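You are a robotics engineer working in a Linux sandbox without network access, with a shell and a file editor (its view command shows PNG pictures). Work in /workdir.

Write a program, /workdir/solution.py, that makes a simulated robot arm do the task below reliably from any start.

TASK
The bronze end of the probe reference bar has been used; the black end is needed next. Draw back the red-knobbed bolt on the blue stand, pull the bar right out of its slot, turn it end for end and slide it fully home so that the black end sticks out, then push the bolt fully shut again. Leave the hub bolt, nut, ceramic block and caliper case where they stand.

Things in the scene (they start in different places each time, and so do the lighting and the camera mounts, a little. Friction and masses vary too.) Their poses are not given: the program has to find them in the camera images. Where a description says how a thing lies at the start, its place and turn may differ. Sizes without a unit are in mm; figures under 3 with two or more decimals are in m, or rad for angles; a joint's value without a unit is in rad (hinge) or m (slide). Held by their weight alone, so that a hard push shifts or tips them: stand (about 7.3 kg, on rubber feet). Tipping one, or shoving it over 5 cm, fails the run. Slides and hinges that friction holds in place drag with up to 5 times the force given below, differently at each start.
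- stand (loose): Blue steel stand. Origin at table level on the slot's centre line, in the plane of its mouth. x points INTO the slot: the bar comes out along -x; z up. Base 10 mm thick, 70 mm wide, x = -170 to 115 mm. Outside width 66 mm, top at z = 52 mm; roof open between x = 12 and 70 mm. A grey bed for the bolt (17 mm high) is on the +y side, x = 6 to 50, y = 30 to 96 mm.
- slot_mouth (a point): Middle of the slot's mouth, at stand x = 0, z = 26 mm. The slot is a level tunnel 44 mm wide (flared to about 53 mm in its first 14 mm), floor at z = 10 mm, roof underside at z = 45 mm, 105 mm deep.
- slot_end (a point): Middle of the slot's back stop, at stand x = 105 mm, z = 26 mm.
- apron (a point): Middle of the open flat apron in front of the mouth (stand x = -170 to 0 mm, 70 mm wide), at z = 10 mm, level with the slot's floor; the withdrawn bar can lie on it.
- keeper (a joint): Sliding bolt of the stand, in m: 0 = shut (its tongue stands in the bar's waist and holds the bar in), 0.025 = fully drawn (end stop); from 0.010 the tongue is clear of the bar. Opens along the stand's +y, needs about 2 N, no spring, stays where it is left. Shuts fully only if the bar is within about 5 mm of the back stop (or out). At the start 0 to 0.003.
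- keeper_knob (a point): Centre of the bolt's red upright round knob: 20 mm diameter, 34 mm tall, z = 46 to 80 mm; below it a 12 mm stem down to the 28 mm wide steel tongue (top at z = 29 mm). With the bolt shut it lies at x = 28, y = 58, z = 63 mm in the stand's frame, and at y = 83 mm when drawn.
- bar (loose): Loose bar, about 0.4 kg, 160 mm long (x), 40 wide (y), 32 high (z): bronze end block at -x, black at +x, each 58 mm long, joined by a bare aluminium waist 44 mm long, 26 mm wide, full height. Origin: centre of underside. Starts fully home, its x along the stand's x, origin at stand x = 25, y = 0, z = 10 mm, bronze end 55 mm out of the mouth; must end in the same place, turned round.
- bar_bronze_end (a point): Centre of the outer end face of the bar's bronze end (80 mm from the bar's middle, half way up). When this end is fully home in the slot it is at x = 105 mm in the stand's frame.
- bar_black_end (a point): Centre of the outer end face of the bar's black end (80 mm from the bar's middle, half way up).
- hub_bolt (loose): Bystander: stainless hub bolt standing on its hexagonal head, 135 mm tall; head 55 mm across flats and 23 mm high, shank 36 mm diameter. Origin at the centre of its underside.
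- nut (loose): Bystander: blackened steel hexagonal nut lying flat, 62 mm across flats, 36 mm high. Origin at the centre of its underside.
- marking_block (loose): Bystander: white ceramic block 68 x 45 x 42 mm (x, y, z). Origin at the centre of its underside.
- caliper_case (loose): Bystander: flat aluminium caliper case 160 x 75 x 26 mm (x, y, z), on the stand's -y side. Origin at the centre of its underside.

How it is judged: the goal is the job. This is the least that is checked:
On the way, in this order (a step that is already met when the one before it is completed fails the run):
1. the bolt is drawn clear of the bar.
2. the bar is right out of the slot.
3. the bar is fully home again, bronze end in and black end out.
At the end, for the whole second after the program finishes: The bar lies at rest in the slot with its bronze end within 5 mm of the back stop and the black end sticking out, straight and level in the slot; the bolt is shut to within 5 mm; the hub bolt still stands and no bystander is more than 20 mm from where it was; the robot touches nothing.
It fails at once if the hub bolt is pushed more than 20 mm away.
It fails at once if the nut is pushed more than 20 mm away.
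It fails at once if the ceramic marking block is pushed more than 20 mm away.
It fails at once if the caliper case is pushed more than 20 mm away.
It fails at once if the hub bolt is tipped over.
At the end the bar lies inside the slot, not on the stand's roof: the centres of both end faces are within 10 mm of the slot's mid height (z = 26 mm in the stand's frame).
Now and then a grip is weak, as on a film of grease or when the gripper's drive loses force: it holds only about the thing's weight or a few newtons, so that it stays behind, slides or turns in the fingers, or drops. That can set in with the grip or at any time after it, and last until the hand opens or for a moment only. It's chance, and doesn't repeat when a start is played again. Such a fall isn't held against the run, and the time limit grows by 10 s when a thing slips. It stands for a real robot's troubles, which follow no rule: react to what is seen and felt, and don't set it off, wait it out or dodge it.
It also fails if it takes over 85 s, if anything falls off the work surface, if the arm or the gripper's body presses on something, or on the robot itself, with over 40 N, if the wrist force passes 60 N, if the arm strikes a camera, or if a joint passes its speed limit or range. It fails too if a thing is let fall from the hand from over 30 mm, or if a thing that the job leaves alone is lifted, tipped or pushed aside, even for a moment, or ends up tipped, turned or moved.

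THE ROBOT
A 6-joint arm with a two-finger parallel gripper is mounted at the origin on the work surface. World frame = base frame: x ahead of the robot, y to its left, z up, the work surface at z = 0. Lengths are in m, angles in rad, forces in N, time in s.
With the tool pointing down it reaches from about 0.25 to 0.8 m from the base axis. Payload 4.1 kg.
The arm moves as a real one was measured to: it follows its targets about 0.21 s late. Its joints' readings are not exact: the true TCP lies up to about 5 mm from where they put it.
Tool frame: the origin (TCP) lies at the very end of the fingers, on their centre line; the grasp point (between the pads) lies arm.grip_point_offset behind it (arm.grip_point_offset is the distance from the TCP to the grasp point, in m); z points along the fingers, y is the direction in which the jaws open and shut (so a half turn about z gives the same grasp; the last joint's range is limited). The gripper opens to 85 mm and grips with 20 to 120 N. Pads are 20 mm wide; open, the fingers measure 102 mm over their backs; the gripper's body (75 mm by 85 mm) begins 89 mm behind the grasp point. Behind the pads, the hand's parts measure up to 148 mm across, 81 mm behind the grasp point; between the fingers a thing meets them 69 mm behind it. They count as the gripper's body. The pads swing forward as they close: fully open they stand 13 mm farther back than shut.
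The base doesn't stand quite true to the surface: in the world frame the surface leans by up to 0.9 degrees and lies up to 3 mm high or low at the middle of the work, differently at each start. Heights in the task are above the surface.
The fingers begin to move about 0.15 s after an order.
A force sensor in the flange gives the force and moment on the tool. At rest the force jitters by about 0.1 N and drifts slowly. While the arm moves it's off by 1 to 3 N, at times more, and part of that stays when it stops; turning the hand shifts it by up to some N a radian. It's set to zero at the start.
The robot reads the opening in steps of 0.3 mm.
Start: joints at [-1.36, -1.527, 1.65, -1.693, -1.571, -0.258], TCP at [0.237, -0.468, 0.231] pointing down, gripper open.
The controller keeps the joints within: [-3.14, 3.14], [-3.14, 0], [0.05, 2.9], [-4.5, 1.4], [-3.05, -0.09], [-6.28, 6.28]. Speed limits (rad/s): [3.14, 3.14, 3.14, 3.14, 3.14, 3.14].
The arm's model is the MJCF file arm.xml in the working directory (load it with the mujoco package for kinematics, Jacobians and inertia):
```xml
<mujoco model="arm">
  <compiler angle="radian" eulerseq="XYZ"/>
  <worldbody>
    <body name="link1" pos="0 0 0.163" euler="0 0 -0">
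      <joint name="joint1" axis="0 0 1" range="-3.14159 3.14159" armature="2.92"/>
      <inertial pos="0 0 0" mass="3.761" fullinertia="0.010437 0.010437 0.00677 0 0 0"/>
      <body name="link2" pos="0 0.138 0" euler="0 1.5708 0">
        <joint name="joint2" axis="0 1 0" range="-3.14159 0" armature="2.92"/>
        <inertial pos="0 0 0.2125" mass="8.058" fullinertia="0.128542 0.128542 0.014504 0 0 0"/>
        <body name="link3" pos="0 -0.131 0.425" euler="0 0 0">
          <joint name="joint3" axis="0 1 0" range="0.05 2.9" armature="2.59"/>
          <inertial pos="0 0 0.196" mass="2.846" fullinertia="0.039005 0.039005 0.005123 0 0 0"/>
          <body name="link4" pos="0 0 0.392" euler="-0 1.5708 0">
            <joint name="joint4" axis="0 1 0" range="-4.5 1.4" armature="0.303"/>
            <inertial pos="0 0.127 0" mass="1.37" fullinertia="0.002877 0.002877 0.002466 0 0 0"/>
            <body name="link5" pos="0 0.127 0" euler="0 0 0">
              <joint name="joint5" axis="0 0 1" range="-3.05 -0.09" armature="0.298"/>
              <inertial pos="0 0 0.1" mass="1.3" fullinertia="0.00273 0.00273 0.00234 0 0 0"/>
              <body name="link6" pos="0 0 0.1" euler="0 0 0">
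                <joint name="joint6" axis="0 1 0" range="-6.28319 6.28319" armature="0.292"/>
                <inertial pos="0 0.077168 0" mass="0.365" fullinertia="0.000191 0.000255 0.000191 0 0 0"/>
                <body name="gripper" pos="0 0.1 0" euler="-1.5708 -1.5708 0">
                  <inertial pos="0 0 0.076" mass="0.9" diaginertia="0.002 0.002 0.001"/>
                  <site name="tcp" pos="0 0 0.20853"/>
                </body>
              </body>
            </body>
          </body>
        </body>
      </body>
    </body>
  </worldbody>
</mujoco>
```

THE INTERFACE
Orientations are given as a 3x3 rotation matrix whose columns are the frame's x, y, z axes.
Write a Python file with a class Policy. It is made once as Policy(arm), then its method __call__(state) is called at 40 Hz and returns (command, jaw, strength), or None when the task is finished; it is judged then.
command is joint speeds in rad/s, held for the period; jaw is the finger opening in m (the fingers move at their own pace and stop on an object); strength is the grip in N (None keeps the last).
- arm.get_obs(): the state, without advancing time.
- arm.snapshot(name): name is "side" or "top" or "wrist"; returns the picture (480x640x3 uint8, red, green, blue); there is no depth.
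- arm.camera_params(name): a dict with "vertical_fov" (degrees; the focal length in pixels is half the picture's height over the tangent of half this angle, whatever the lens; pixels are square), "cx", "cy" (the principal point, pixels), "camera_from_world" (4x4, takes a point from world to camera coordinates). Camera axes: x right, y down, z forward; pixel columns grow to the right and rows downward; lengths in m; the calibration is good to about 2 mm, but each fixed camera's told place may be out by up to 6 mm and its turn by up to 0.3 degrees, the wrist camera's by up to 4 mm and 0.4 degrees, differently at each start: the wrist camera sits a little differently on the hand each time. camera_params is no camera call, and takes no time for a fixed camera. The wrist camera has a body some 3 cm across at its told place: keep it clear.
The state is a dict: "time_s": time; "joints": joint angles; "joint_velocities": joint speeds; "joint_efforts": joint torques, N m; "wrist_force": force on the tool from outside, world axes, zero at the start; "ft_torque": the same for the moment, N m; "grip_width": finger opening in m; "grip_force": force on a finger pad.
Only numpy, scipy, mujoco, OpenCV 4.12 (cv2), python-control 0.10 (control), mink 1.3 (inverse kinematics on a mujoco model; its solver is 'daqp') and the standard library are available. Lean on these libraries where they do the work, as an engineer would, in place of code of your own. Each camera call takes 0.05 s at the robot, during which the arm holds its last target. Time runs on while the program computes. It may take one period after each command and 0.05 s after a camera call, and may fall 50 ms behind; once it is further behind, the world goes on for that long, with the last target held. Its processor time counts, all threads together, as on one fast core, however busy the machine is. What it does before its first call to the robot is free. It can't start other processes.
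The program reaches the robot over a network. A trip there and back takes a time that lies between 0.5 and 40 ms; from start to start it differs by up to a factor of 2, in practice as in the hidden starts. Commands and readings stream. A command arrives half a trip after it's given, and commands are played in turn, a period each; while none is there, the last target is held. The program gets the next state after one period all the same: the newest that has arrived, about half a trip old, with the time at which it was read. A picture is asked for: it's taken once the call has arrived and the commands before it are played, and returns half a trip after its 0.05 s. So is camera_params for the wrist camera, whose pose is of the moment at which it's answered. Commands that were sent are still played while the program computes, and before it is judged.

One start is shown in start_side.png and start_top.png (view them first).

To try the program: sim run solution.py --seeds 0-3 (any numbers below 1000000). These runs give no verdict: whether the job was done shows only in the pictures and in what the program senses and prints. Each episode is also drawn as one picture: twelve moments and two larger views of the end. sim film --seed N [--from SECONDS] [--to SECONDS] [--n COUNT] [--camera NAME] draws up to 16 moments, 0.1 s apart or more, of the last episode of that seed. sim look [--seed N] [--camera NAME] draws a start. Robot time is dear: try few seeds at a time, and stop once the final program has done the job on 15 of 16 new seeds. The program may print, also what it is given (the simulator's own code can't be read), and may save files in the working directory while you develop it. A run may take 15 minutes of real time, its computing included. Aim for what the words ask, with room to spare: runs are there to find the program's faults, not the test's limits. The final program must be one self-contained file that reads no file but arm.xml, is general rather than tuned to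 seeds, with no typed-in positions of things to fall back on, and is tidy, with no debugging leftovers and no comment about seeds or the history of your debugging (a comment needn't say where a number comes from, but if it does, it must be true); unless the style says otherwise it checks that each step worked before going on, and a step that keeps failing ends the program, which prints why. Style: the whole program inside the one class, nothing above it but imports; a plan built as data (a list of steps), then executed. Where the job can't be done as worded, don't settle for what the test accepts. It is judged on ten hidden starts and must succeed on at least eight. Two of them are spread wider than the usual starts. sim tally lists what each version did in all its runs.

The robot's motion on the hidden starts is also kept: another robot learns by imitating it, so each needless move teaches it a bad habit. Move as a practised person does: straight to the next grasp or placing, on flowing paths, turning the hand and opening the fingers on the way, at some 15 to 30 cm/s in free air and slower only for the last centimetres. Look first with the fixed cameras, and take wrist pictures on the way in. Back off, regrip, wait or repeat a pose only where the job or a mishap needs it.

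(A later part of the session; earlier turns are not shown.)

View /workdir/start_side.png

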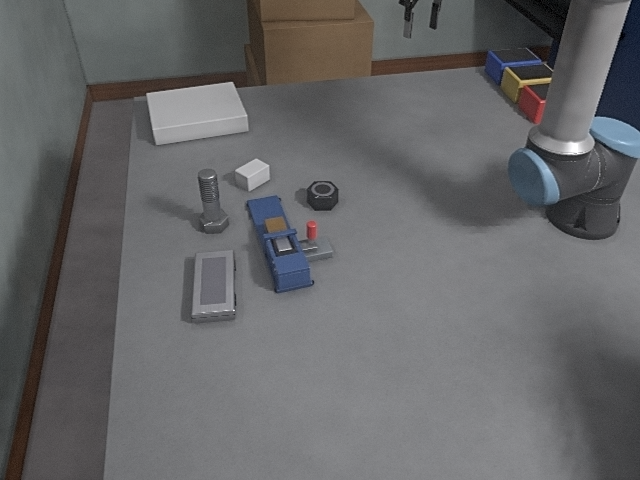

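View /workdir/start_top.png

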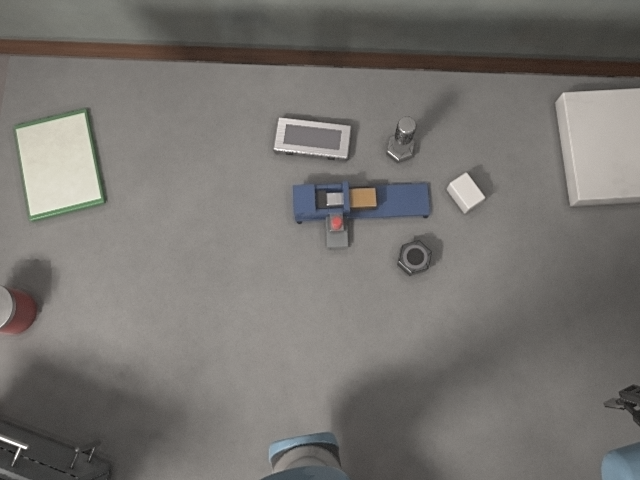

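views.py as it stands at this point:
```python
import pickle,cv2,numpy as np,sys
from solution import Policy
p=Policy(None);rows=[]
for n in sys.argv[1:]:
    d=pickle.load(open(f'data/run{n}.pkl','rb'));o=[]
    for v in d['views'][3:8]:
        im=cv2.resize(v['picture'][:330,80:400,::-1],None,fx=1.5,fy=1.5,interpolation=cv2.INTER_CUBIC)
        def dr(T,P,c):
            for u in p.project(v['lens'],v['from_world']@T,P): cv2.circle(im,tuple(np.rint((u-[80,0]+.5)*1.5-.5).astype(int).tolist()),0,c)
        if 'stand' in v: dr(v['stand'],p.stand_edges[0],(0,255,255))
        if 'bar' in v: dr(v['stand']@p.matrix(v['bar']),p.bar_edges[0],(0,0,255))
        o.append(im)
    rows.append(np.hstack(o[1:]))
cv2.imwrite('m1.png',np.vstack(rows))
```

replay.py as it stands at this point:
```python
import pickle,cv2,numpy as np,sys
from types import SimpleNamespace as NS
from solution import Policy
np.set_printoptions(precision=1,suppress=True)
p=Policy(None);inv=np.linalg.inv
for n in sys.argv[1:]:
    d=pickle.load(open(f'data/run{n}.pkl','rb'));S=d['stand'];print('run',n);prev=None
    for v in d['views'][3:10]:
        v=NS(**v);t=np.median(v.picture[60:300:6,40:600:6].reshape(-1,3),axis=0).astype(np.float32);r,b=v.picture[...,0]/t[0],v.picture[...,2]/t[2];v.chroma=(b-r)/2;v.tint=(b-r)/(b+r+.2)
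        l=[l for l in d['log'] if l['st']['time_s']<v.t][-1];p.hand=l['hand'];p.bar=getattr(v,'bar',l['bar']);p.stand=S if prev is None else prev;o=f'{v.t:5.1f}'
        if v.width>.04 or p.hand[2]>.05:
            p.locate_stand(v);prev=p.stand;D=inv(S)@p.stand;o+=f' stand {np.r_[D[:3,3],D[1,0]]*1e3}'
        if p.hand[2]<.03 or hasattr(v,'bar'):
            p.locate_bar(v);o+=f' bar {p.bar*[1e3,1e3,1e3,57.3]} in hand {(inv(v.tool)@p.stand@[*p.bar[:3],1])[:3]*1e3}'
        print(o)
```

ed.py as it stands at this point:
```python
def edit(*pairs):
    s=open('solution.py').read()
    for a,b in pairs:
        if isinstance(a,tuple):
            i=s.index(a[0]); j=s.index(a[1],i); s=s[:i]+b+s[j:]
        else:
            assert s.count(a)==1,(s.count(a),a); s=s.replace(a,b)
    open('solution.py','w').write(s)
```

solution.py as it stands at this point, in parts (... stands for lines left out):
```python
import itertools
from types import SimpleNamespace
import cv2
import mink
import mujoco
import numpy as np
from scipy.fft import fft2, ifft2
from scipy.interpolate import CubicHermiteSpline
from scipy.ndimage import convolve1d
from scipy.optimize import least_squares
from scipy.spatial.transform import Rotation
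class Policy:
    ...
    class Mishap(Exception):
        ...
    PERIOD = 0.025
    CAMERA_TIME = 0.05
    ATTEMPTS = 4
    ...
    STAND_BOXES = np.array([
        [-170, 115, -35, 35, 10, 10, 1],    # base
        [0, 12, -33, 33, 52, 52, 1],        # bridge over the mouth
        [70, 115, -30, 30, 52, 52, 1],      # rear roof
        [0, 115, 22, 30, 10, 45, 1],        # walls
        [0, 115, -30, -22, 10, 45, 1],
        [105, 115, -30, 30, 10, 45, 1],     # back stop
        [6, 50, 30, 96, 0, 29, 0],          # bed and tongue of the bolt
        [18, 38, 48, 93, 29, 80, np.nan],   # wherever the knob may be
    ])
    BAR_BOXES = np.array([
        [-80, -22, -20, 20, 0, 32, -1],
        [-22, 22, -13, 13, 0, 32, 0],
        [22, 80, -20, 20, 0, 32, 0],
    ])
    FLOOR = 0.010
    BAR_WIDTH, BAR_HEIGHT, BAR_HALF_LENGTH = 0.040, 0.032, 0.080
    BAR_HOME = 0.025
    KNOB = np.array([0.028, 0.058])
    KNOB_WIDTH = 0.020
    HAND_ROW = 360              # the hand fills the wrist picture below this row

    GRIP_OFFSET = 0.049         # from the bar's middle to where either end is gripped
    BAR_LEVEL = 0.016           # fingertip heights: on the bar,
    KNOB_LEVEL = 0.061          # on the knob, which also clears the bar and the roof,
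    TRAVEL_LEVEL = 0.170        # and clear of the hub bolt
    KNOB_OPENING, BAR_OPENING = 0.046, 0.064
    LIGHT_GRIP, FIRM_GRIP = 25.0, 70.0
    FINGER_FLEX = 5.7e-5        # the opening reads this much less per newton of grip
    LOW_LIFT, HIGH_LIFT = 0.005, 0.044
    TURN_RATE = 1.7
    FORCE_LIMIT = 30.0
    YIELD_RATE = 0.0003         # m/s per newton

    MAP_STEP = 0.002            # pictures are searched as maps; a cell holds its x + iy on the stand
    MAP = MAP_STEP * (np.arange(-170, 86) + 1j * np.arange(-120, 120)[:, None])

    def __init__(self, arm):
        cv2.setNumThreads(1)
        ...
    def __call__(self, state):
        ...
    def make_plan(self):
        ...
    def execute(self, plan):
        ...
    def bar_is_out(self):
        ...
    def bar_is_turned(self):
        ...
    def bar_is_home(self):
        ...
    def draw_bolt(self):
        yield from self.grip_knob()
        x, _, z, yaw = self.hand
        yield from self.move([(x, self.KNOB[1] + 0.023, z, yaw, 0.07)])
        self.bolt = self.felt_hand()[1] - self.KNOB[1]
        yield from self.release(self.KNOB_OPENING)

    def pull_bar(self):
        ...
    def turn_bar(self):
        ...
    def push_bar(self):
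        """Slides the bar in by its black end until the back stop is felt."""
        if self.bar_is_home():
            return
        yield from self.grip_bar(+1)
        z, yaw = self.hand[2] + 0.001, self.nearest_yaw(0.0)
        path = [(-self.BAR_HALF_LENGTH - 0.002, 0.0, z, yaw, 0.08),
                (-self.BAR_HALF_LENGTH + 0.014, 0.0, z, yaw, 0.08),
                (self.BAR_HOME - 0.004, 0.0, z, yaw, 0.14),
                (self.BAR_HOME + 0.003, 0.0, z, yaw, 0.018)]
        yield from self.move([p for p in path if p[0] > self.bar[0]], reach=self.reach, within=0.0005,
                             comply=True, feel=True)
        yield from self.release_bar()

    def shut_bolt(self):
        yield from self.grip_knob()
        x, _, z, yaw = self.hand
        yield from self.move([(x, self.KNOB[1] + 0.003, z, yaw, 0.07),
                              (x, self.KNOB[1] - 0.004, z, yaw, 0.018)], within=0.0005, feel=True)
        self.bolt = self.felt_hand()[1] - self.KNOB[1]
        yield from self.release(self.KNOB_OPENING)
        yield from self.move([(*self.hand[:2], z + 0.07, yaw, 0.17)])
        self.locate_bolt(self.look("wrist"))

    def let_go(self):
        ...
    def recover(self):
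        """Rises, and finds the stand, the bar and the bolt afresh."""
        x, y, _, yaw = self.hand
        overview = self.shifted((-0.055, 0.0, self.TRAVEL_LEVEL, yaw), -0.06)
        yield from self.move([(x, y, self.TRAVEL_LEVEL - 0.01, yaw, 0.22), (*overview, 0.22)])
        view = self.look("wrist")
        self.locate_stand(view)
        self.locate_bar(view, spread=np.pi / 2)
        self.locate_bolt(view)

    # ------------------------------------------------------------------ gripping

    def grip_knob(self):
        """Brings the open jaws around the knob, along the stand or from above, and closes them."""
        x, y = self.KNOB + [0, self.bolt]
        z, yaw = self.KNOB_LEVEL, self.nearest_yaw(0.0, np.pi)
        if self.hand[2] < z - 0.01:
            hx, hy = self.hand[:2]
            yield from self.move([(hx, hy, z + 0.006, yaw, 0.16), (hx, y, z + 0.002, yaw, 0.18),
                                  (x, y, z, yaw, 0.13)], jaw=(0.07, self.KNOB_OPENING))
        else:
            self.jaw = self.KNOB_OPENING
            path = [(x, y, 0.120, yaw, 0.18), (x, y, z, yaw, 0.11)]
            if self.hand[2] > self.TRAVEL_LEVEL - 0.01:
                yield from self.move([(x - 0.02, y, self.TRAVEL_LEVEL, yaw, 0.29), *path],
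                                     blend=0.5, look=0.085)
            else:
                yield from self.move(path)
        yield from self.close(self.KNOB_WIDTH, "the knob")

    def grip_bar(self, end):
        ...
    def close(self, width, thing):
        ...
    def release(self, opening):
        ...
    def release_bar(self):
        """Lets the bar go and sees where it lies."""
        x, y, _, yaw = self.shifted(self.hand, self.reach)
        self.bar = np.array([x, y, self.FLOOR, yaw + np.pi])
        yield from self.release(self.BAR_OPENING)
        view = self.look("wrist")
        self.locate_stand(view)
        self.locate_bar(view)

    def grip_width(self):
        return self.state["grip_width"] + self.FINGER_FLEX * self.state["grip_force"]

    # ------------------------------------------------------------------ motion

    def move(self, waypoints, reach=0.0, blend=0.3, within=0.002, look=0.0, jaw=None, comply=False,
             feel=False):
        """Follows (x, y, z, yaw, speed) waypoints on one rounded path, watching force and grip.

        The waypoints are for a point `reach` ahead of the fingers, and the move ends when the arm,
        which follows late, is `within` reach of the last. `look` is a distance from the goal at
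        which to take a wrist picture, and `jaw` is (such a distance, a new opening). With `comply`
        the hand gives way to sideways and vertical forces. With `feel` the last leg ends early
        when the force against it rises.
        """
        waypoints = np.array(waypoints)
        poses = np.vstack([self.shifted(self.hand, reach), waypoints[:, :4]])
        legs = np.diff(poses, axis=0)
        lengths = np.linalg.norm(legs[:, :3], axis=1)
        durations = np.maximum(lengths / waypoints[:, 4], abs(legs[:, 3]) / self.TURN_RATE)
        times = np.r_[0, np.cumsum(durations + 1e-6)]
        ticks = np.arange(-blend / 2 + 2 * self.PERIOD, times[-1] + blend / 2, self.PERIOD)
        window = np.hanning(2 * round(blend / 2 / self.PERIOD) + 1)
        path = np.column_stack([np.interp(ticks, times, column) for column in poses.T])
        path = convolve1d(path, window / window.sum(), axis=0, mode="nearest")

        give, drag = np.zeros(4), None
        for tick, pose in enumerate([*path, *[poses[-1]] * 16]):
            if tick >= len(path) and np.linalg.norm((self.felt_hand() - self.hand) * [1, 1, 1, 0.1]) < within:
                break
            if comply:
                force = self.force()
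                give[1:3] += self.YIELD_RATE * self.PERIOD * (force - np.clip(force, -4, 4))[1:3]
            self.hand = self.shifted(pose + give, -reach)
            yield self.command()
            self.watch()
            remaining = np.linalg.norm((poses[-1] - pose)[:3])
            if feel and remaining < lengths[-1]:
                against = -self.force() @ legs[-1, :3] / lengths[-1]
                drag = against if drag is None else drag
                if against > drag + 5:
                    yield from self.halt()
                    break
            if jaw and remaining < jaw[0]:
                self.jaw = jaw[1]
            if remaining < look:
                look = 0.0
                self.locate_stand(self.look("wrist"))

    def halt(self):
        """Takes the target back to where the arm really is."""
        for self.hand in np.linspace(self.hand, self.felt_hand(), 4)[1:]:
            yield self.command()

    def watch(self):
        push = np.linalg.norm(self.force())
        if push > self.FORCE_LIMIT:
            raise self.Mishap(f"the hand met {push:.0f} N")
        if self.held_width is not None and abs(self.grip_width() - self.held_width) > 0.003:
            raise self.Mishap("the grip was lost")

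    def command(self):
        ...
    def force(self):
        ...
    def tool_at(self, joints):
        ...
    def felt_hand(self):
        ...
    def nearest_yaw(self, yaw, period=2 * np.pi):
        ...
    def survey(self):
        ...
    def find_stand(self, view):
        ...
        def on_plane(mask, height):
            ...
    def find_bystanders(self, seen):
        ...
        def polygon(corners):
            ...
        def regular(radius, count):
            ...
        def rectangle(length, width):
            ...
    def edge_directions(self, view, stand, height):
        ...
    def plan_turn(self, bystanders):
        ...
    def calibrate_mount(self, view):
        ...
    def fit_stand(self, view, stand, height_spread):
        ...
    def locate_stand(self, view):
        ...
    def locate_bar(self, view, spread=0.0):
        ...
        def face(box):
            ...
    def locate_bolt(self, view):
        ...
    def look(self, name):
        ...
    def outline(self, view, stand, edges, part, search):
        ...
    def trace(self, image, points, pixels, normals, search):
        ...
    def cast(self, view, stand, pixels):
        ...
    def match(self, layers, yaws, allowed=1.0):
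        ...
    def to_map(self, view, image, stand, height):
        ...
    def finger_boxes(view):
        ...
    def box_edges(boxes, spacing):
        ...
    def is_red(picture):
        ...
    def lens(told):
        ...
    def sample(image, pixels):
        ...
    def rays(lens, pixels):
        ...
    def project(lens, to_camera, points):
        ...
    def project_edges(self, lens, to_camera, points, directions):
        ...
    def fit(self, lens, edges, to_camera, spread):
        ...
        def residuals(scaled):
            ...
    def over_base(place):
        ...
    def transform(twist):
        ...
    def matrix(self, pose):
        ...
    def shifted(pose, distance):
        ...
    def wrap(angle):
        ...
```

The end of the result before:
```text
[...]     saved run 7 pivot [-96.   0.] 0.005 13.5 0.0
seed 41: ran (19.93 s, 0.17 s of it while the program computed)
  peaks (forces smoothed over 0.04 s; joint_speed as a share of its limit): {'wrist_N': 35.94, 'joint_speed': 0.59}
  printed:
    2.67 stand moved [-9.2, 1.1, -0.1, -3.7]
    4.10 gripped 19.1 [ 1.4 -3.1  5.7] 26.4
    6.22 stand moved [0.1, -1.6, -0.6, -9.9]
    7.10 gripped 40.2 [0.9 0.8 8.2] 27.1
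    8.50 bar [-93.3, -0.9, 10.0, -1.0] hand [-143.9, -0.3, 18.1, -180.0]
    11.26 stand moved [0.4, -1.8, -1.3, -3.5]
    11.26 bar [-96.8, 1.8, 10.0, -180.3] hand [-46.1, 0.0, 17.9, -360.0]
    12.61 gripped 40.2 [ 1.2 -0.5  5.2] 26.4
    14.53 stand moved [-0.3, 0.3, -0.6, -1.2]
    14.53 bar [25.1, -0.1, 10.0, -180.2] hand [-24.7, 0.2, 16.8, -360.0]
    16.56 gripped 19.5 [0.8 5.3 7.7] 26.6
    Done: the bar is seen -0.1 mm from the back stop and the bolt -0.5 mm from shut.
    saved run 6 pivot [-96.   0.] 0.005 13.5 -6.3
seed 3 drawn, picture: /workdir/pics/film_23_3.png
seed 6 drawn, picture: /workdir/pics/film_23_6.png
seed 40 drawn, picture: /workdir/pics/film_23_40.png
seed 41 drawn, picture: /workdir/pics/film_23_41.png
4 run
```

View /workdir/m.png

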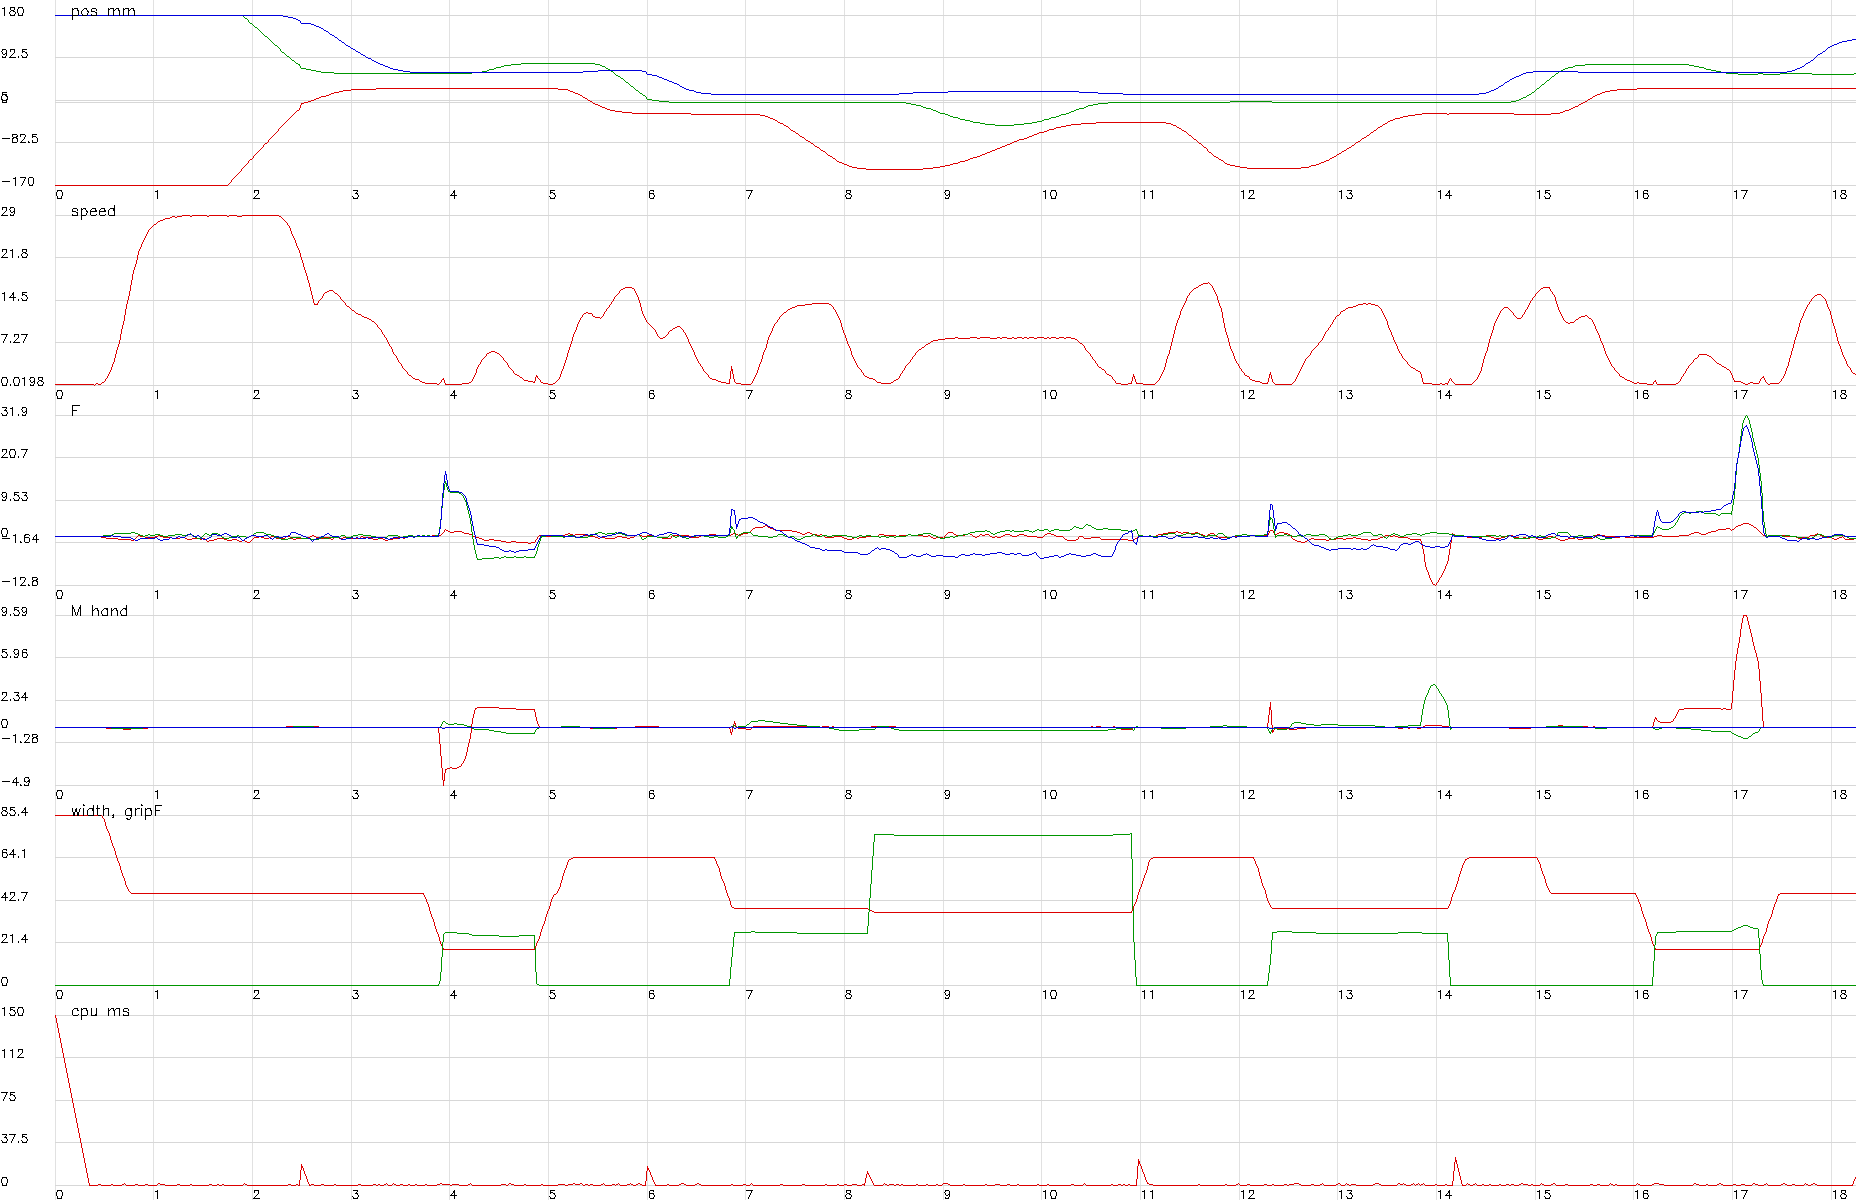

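```bash
cd /workdir; python plot.py 7; sed -i 's/o\[1:\]/o[:4]/' views.py; python views.py 7 5 6; python replay.py 7 5 6 4
```

View /workdir/m.png

View /workdir/m1.png

```text
run 7
  3.0 stand [ 4.  -2.7  1.3  0. ]
  6.5 stand [ 2.  -2.9  1.2  3.8]
  8.8 bar [-89.5  -1.7  10.   -0.1] in hand [-53.9  -1.3   7.8]
 11.6 stand [ 0.1 -0.1 -0.1  0.8] bar [-94.3  -1.6  10.  180. ] in hand [-54.1  -1.4   8.7]
 14.8 stand [ 0.  -0.   0.   0.1] bar [ 24.9   2.   10.  179.8] in hand [49.9 -1.1  7.6]
 19.0 stand [-0.7 -0.1  0.7  1.5]
run 5
  2.6 stand [-0.9  2.   0.6  0.1]
  6.1 stand [-0.9  2.4 -0.1  0.8]
  8.4 bar [-92.8   0.4  10.   -0.9] in hand [-49.7   0.3   7.1]
 11.2 stand [-0.4  0.  -0.7 -0.1] bar [-95.8   2.2  10.  179.3] in hand [-50.    0.2   7.9]
 14.5 stand [-0.   0.  -0.1  0. ] bar [ 25.3   1.1  10.  181.7] in hand [49.7 -1.   6.3]
 18.6 stand [-0.9 -0.1  1.6 -0.5]
run 6
  2.7 stand [-0.3  2.1  2.3  3.8]
  6.2 stand [-0.   1.4  1.9  4.6]
  8.5 bar [-93.3  -0.9  10.   -1. ] in hand [-50.   -0.5   8.1]
 11.3 stand [ 0.3 -0.3  0.6  1.2] bar [ -96.8    1.8   10.  -180.3] in hand [-50.3  -0.5   9.3]
 14.5 stand [ 0.   0.  -0.  -0.1] bar [  25.1   -0.1   10.  -180.2] in hand [49.4  0.   7.4]
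 18.6 stand [-1.4 -1.2 -1.   6.5]
run 4
  2.6 stand [ 1.6 -1.  -1.6 -5. ]
  6.1 stand [ 0.8  0.2 -1.3 -4.4]
  8.3 bar [-89.2   0.2  10.   -0.2] in hand [-48.2  -0.1   6.6]
 11.0 stand [ 0.  -0.1 -0.2 -0.6] bar [-87.7   0.5  10.  179.3] in hand [-46.7   0.2   5.9]
 14.2 stand [ 0.  0. -0. -0.] bar [ 25.4   0.1  10.  179.9] in hand [48.8 -0.   6.7]
 18.3 stand [-1.3  0.2 -1.6 -1.6]
```

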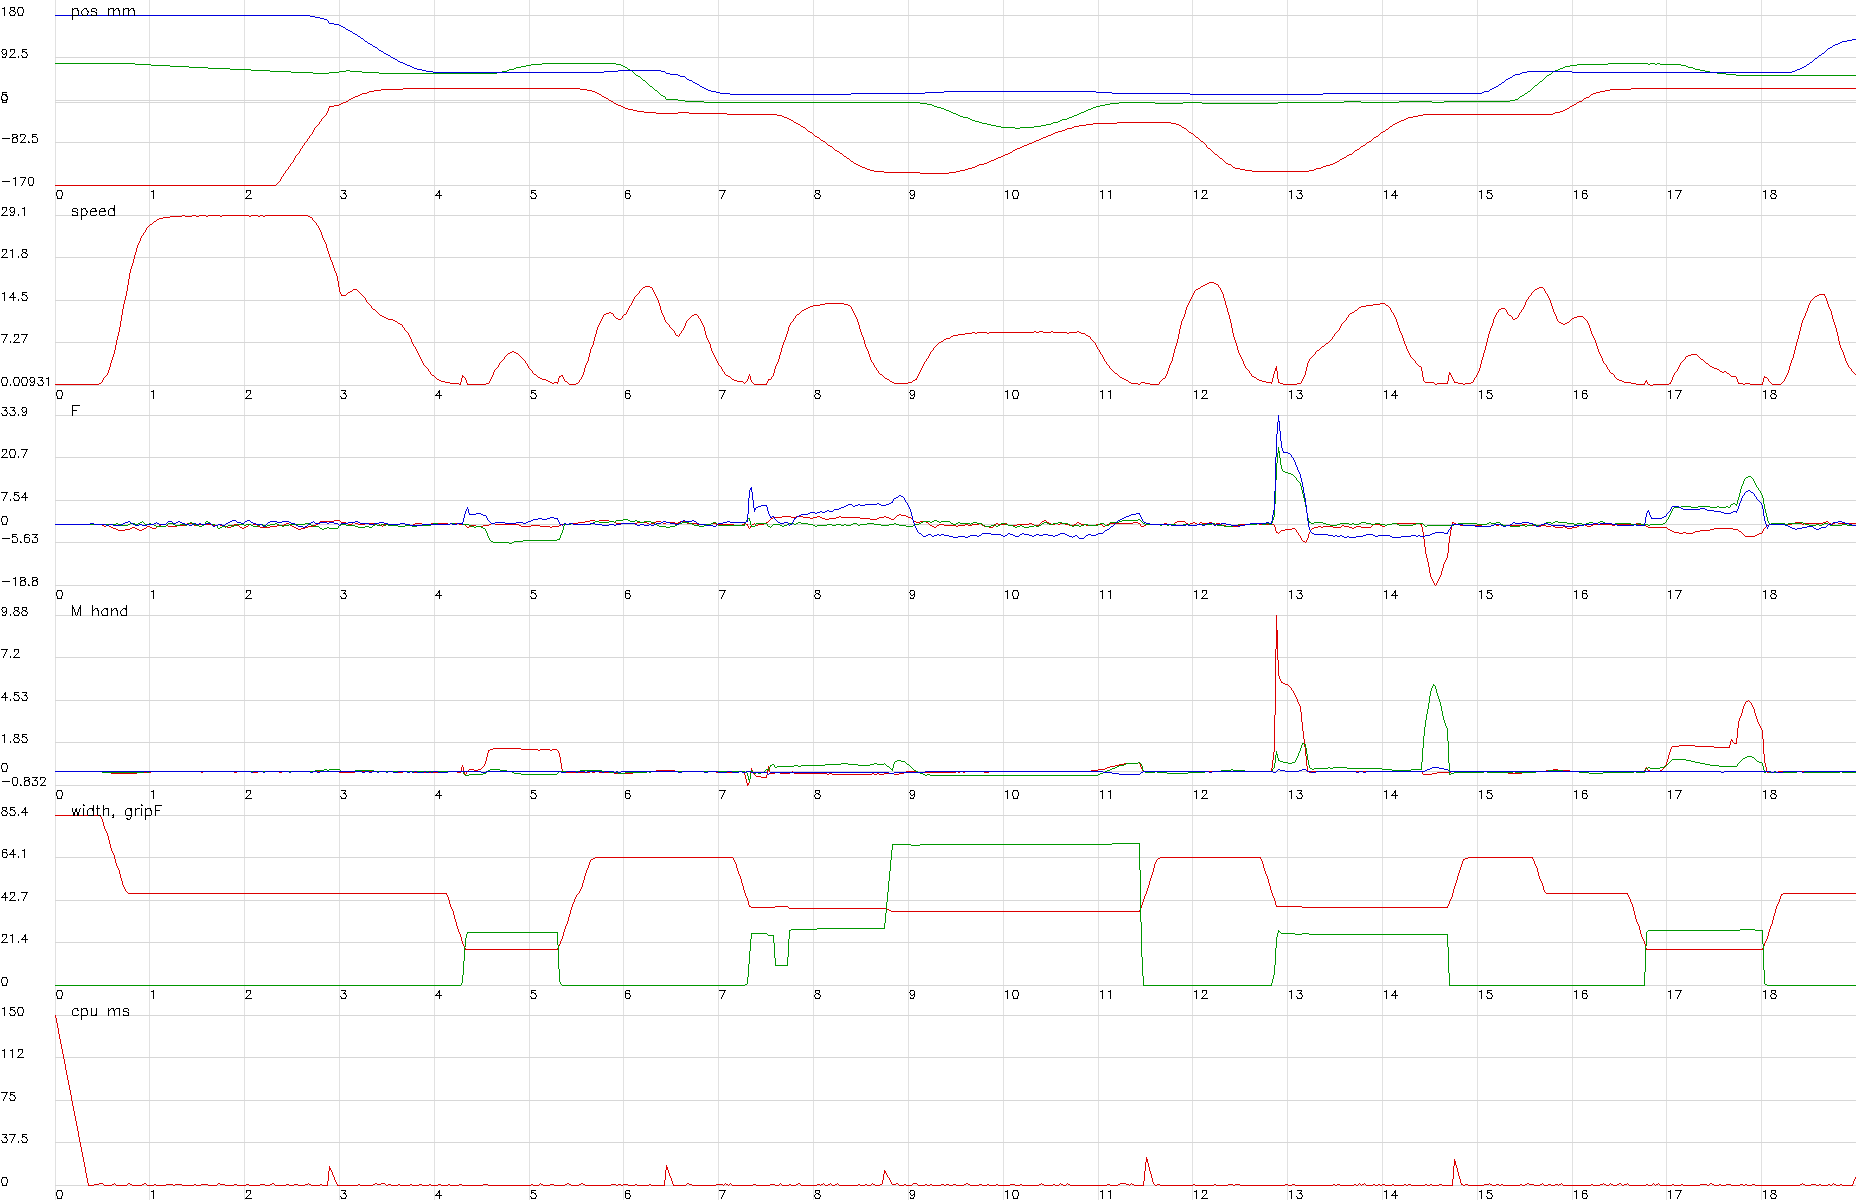

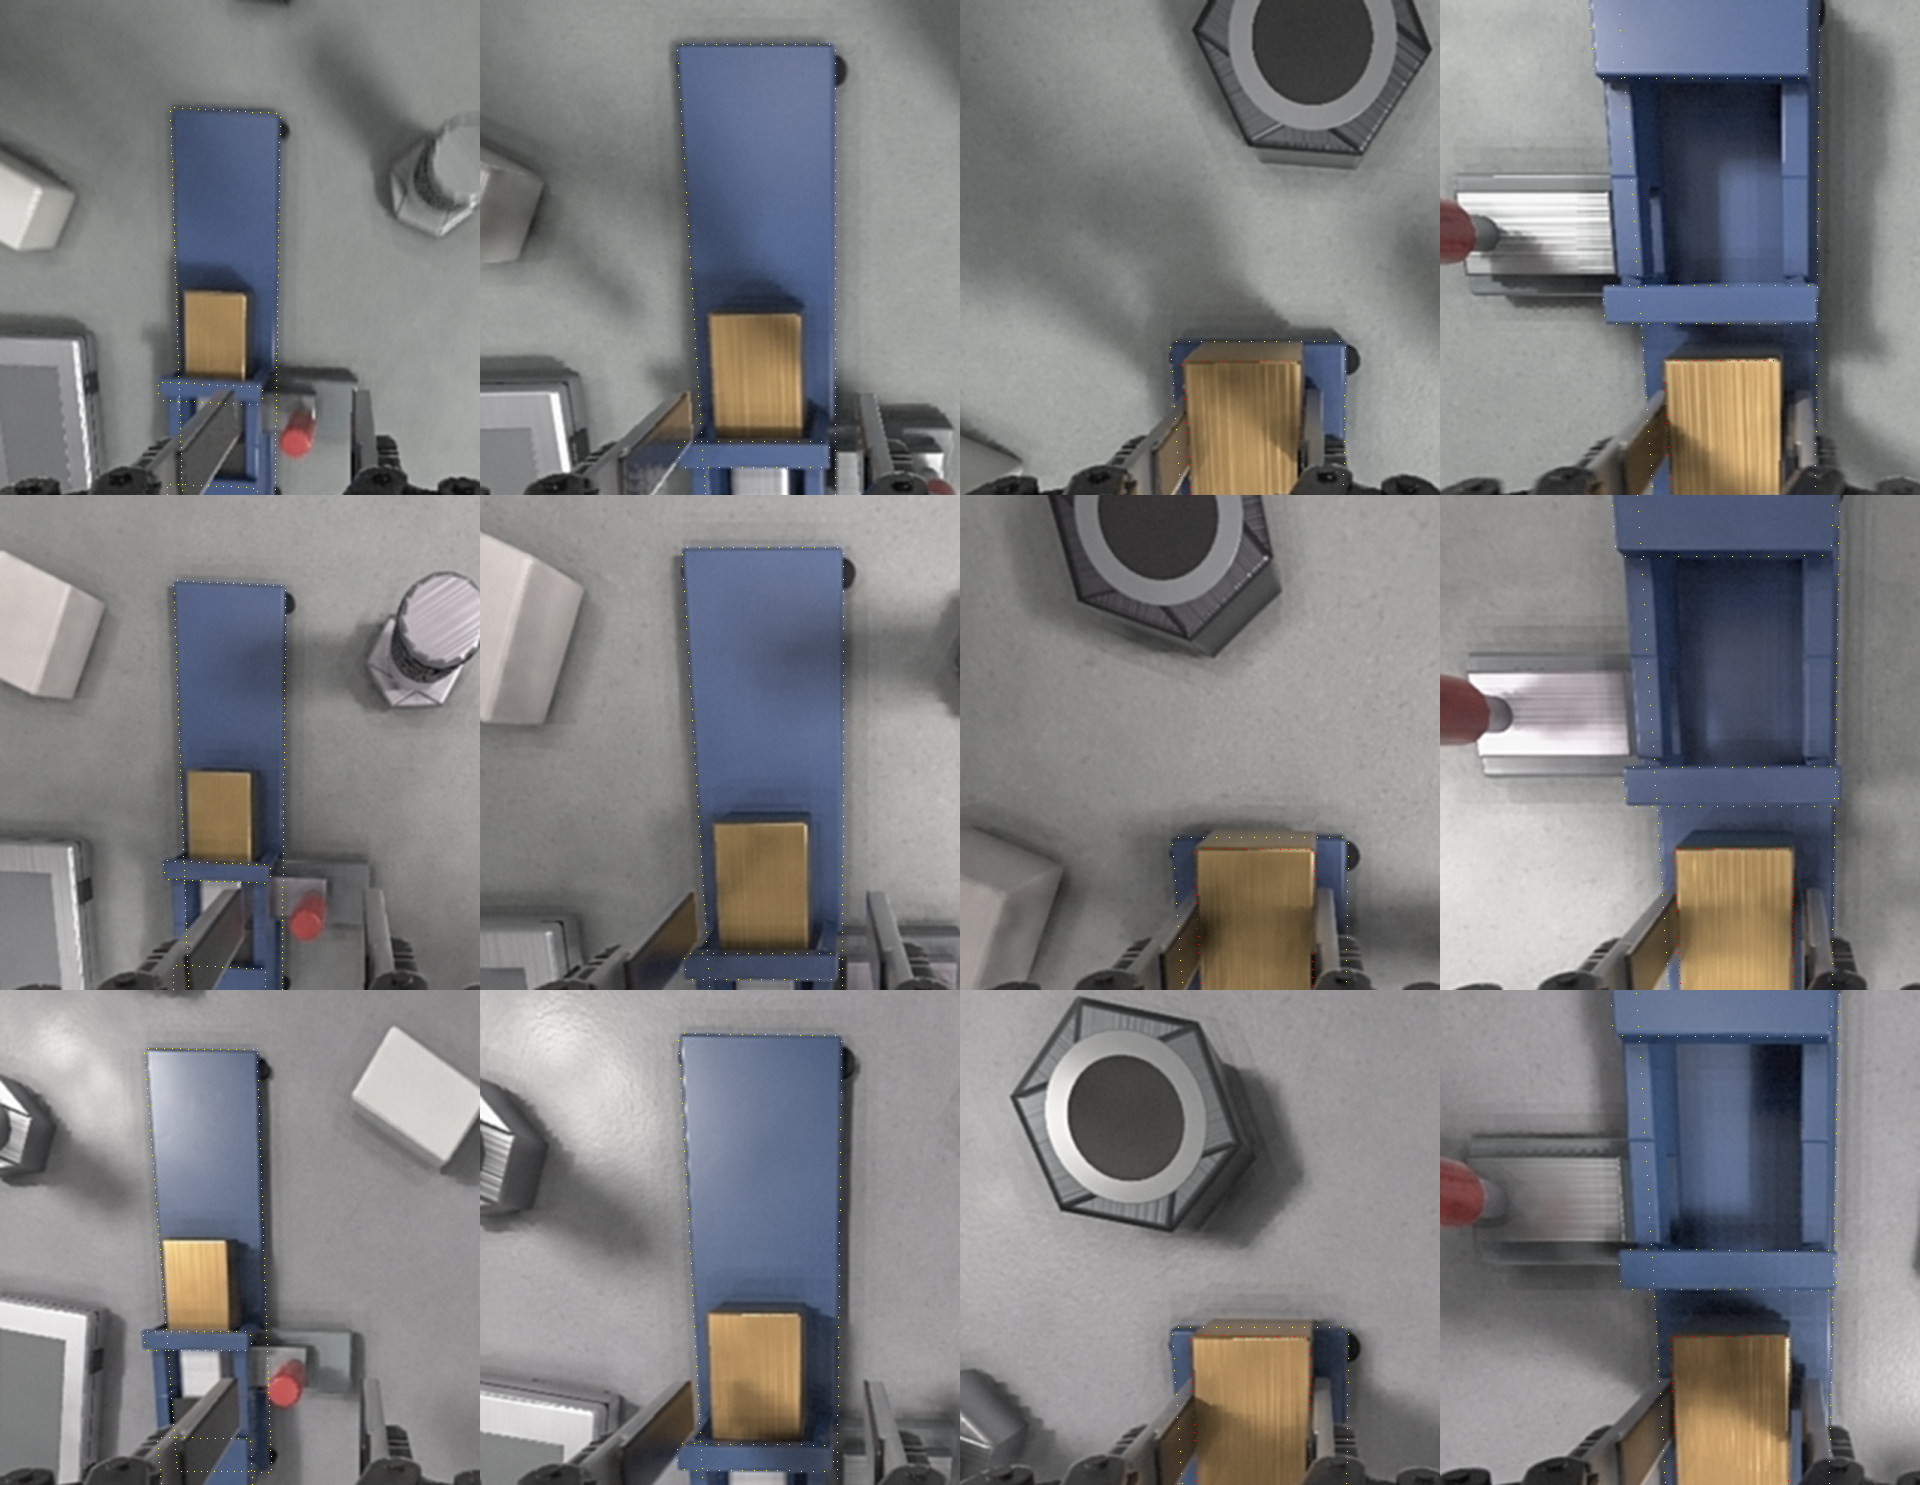

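```bash
cd /workdir; python - <<'E'
from ed import edit
edit(
("LIGHT_GRIP, FIRM_GRIP = 25.0, 70.0","LIGHT_GRIP, FIRM_GRIP = 22.0, 70.0"),
("TURN_RATE = 1.7","TURN_RATE = 1.9"),
("    FORCE_LIMIT = 30.0\n","    EMPTY_LIMIT, HOLDING_LIMIT = 22.0, 36.0    # forces at which a move is broken off\n"),
("        if push > self.FORCE_LIMIT:","        if push > (self.EMPTY_LIMIT if self.held_width is None else self.HOLDING_LIMIT):"),
("             feel=False):","             stop_force=np.inf):"),
("With `feel` the last leg ends early\n        when the force against it rises.","The last leg ends early if it\n        meets `stop_force`."),
("        give, drag = np.zeros(4), None\n","        give = np.zeros(4)\n"),
(("            if feel and remaining","            if jaw and remaining"),'''            if remaining < lengths[-1] and -self.force() @ legs[-1, :3] / lengths[-1] > stop_force:
                yield from self.halt()
                break
'''),
("self.felt_hand(), 4)[1:]","self.felt_hand(), 3)[1:]"),
("comply=True, feel=True)","comply=True, stop_force=9.0)"),
('''        yield from self.move([(x, self.KNOB[1] + 0.003, z, yaw, 0.07),
                              (x, self.KNOB[1] - 0.004, z, yaw, 0.018)], within=0.0005, feel=True)
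''','''        path = [(x, self.KNOB[1] + 0.005, z, yaw, 0.06), (x, self.KNOB[1] - 0.004, z, yaw, 0.012)]
        yield from self.move([p for p in path if p[1] < y], within=0.0005, stop_force=13.0)
'''),
('''        yield from self.grip_knob()
        x, _, z, yaw = self.hand
        path''','''        yield from self.grip_knob(-1)
        x, y, z, yaw = self.hand
        path'''),
("        yield from self.grip_knob()\n","        yield from self.grip_knob(+1)\n"),
('''    def grip_knob(self):
        """Brings the open jaws around the knob, along the stand or from above, and closes them."""
        x, y = self.KNOB + [0, self.bolt]
''','''    def grip_knob(self, way):
        """Brings the open jaws around the knob, along the stand or from above, and closes them.

        They close a little ahead of it, so as to nudge the bolt the way it is to go (+1 open,
        -1 shut) and never into the stop behind it.
        """
        x, y = self.KNOB + [0, np.clip(self.bolt + 0.0025 * way, 0.002, 0.021)]
'''),
('''        self.locate_stand(view)
        self.locate_bar(view)

''','''        self.locate_stand(view)
        self.locate_bar(view)
        # If the picture agrees that it lies in line with the hand, that line is the more exact.
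        tool = np.linalg.solve(self.stand, view.tool)
        ahead, aside, _ = (self.bar[:3] - tool[:3, 3]) @ tool[:3, :3]
        yaw = np.arctan2(tool[1, 0], tool[0, 0]) + np.pi
        if abs(aside) < 0.003 and abs(self.wrap(self.bar[3] - yaw)) < 0.035:
            self.bar = np.r_[tool[:2, 3] + ahead * tool[:2, 0], self.bar[2], yaw]

'''),
)
E
cat > inject.py <<'E'

Logged=Policy
class Policy(Logged):
    CASES=__CASES__
    def __init__(s,arm):
        super().__init__(arm); s.cases=list(s.CASES); s.active=None; s.phase=None; s.t0=0
    def wrap_phase(s,n,g):
        s.phase=n; yield from g
    def draw_bolt(s): return s.wrap_phase('draw',super().draw_bolt())
    def pull_bar(s): return s.wrap_phase('pull',super().pull_bar())
    def turn_bar(s):
        s.t0=s.state['time_s']
        if 'high' in s.cases: s.lift=s.HIGH_LIFT
        return s.wrap_phase('turn',super().turn_bar())
    def push_bar(s): return s.wrap_phase('push',super().push_bar())
    def shut_bolt(s): return s.wrap_phase('shut',super().shut_bolt())
    def __call__(s,st):
        r=super().__call__(st)
        if r is None: return r
        if s.held_width is None: s.t0=st['time_s']
        if r[1]>0: s.active=None
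        for c in s.cases:
            if c[0]==s.phase and s.active is None and s.held_width and st['time_s']-s.t0>c[1]:
                s.active=c; s.cases.remove(c); print(f"{st['time_s']:.2f} INJECT",c); break
        return (r[0],s.active[2],r[2]) if s.active else r
E
cat > inj.sh <<'E'
cat solution.py devtail.py > dev.py; sed "s/__CASES__/$2/" inject.py >> dev.py; sim run dev.py --seeds $1 | tee out$1.txt; cp $(grep -o '/workdir/pics/film.*png' out$1.txt) f$1.png
E
sh inj.sh 3 "[('pull',0.4,0.0415),('turn',0.0,0.0415),('push',0.5,0.0415),('shut',0.0,0.03)]"
sh inj.sh 40 "[('draw',0.0,0.03),('pull',0.7,0.0415),('turn',0.9,0.06),('push',0.0,0.0415)]"
```

```text
seed 3: ran (32.4 s, 0.36 s of it while the program computed)
  peaks (forces smoothed over 0.04 s; joint_speed as a share of its limit): {'wrist_N': 29.85, 'joint_speed': 0.59}
  printed:
    2.56 stand moved [2.0, -0.6, -7.1, -16.2]
    3.98 gripped 19.4 [0.6 1.3 3.5] 24.3
    6.03 stand moved [-0.8, 1.1, 0.4, 0.4]
    6.88 gripped 40.3 [ 0.8 -0.   3.2] 23.6
    7.26 INJECT ('pull', 0.4, 0.0415)
    8.5 s: could not pull the bar out: the bar is not to be seen.
    10.37 stand moved [0.1, -0.3, -0.7, 2.5]
    10.37 bar [-12.4, 0.2, 10.0, -0.7] hand [3.9, -0.1, 170.0, -180.0]
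    12.52 gripped 40.3 [ 0.4 -0.4  4.3] 23.8
    13.62 bar [-86.6, -0.1, 10.0, -0.3] hand [-137.9, 0.1, 16.8, -180.0]
    13.64 INJECT ('turn', 0.0, 0.0415)
    16.19 stand moved [-0.7, -0.1, 1.9, 1.7]
    16.19 bar [-88.0, 3.4, 10.0, 175.5] hand [-39.3, -0.1, 17.1, -0.1]
    17.54 gripped 40.3 [ 0.4 -0.6  0.8] 23.1
    18.04 INJECT ('push', 0.5, 0.0415)
    19.52 stand moved [0.0, 0.2, 0.3, -0.7]
    19.52 bar [-50.0, 0.5, 10.0, 178.1] hand [-21.0, -0.0, 17.0, 0.0]
    19.5 s: could not slide the bar home: it fell short.
    20.77 gripped 40.3 [ 0.5 -0.5  1.8] 23.0
    22.27 stand moved [-0.3, -0.0, -0.2, 0.3]
    22.27 bar [25.2, 0.0, 10.0, 179.9] hand [-23.3, 0.1, 17.0, -0.0]
    24.27 gripped 19.3 [0.  4.8 5.6] 24.0
    24.27 INJECT ('shut', 0.0, 0.03)
    24.7 s: could not shut the bolt: the grip was lost.
    26.50 stand moved [-0.9, -0.5, -1.5, -0.4]
    26.50 bar [25.6, -0.6, 10.0, 179.3] hand [-114.1, 0.5, 169.9, -0.0]
    27.48 stand moved [-0.4, 0.5, 0.2, -3.4]
    28.91 gripped 19.3 [0.4 5.  6.4] 24.2
    Done: the bar is seen -0.6 mm from the back stop and the bolt 1.2 mm from shut.
    saved run 8 pivot [-90.   0.] 0.005 7.5 0.0
seed 3 drawn, picture: /workdir/pics/film_24_3.png
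1 run
seed 40: ran (38.48 s, 0.45 s of it while the program computed)
  peaks (forces smoothed over 0.04 s; joint_speed as a share of its limit): {'wrist_N': 48.41, 'joint_speed': 0.56}
  printed:
    2.97 stand moved [10.5, -8.1, -0.2, -6.7]
    4.39 gripped 19.3 [-0.8 -3.3  4.2] 23.9
    4.39 INJECT ('draw', 0.0, 0.03)
    4.8 s: could not draw the bolt: the grip was lost.
    6.17 stand moved [-3.1, -2.4, -6.3, -6.7]
    6.17 bar [26.0, -0.1, 10.0, -0.8] hand [5.4, 1.0, 169.7, -180.0]
    6.90 stand moved [0.2, 1.7, 0.2, 0.2]
    8.32 gripped 19.4 [-0.9 -2.7  3.5] 24.5
    10.38 stand moved [-1.1, -1.5, -0.5, 1.3]
    11.22 gripped 40.3 [ 0.1 -0.4  4.4] 22.8
    11.90 INJECT ('pull', 0.7, 0.0415)
    12.62 bar [-52.0, -2.0, 10.0, 0.0] hand [-143.9, -0.1, 17.3, -180.0]
    12.8 s: could not pull the bar out: it fell short.
    13.88 gripped 40.6 [-0.8  0.1  3.5] 22.6
    14.72 bar [-92.5, -0.4, 10.0, 1.1] hand [-143.9, -0.0, 16.9, -180.0]
    15.62 INJECT ('turn', 0.9, 0.06)
    15.9 s: could not turn the bar: the grip was lost.
    17.73 stand moved [0.6, 2.9, -0.2, -1.6]
    17.73 bar [-106.7, -4.7, 10.0, 73.0] hand [-41.8, 57.5, 170.0, -103.2]
    20.23 gripped 40.4 [0.  0.5 4.2] 25.4
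    22.12 stand moved [-2.3, -0.3, -0.4, 0.4]
    22.12 bar [-94.1, 1.4, 10.0, 179.5] hand [-47.0, -0.1, 16.1, -0.1]
    23.48 gripped 40.3 [0.1 1.5 5.7] 23.9
    23.48 INJECT ('push', 0.0, 0.0415)
    25.50 stand moved [-0.3, 0.2, -1.0, -2.4]
    25.50 bar [-92.0, 1.2, 10.0, 179.9] hand [-21.0, 0.0, 17.0, 0.0]
    25.5 s: could not slide the bar home: it fell short.
    27.00 gripped 41.8 [-3.8 31.2 37.5] 18.8
    27.3 s: could not slide the bar home: the hand met 49 N.
    28.65 stand moved [-1.3, -0.5, 1.9, 6.7]
    28.65 bar [-91.3, 2.9, 10.0, 178.3] hand [-115.8, -0.2, 169.3, 0.2]
    30.62 gripped 40.3 [0.1 0.6 5.9] 23.1
    32.65 stand moved [1.4, 0.3, -1.3, -6.0]
    32.65 bar [25.4, 1.3, 10.0, 180.3] hand [-22.7, 0.1, 16.6, -0.0]
    34.65 gripped 19.4 [-1.9  3.6  4.9] 24.6
    Done: the bar is seen -0.4 mm from the back stop and the bolt -0.2 mm from shut.
    saved run 9 pivot [-96.   0.] 0.005 13.5 0.0
seed 40 drawn, picture: /workdir/pics/film_25_40.png
1 run
```

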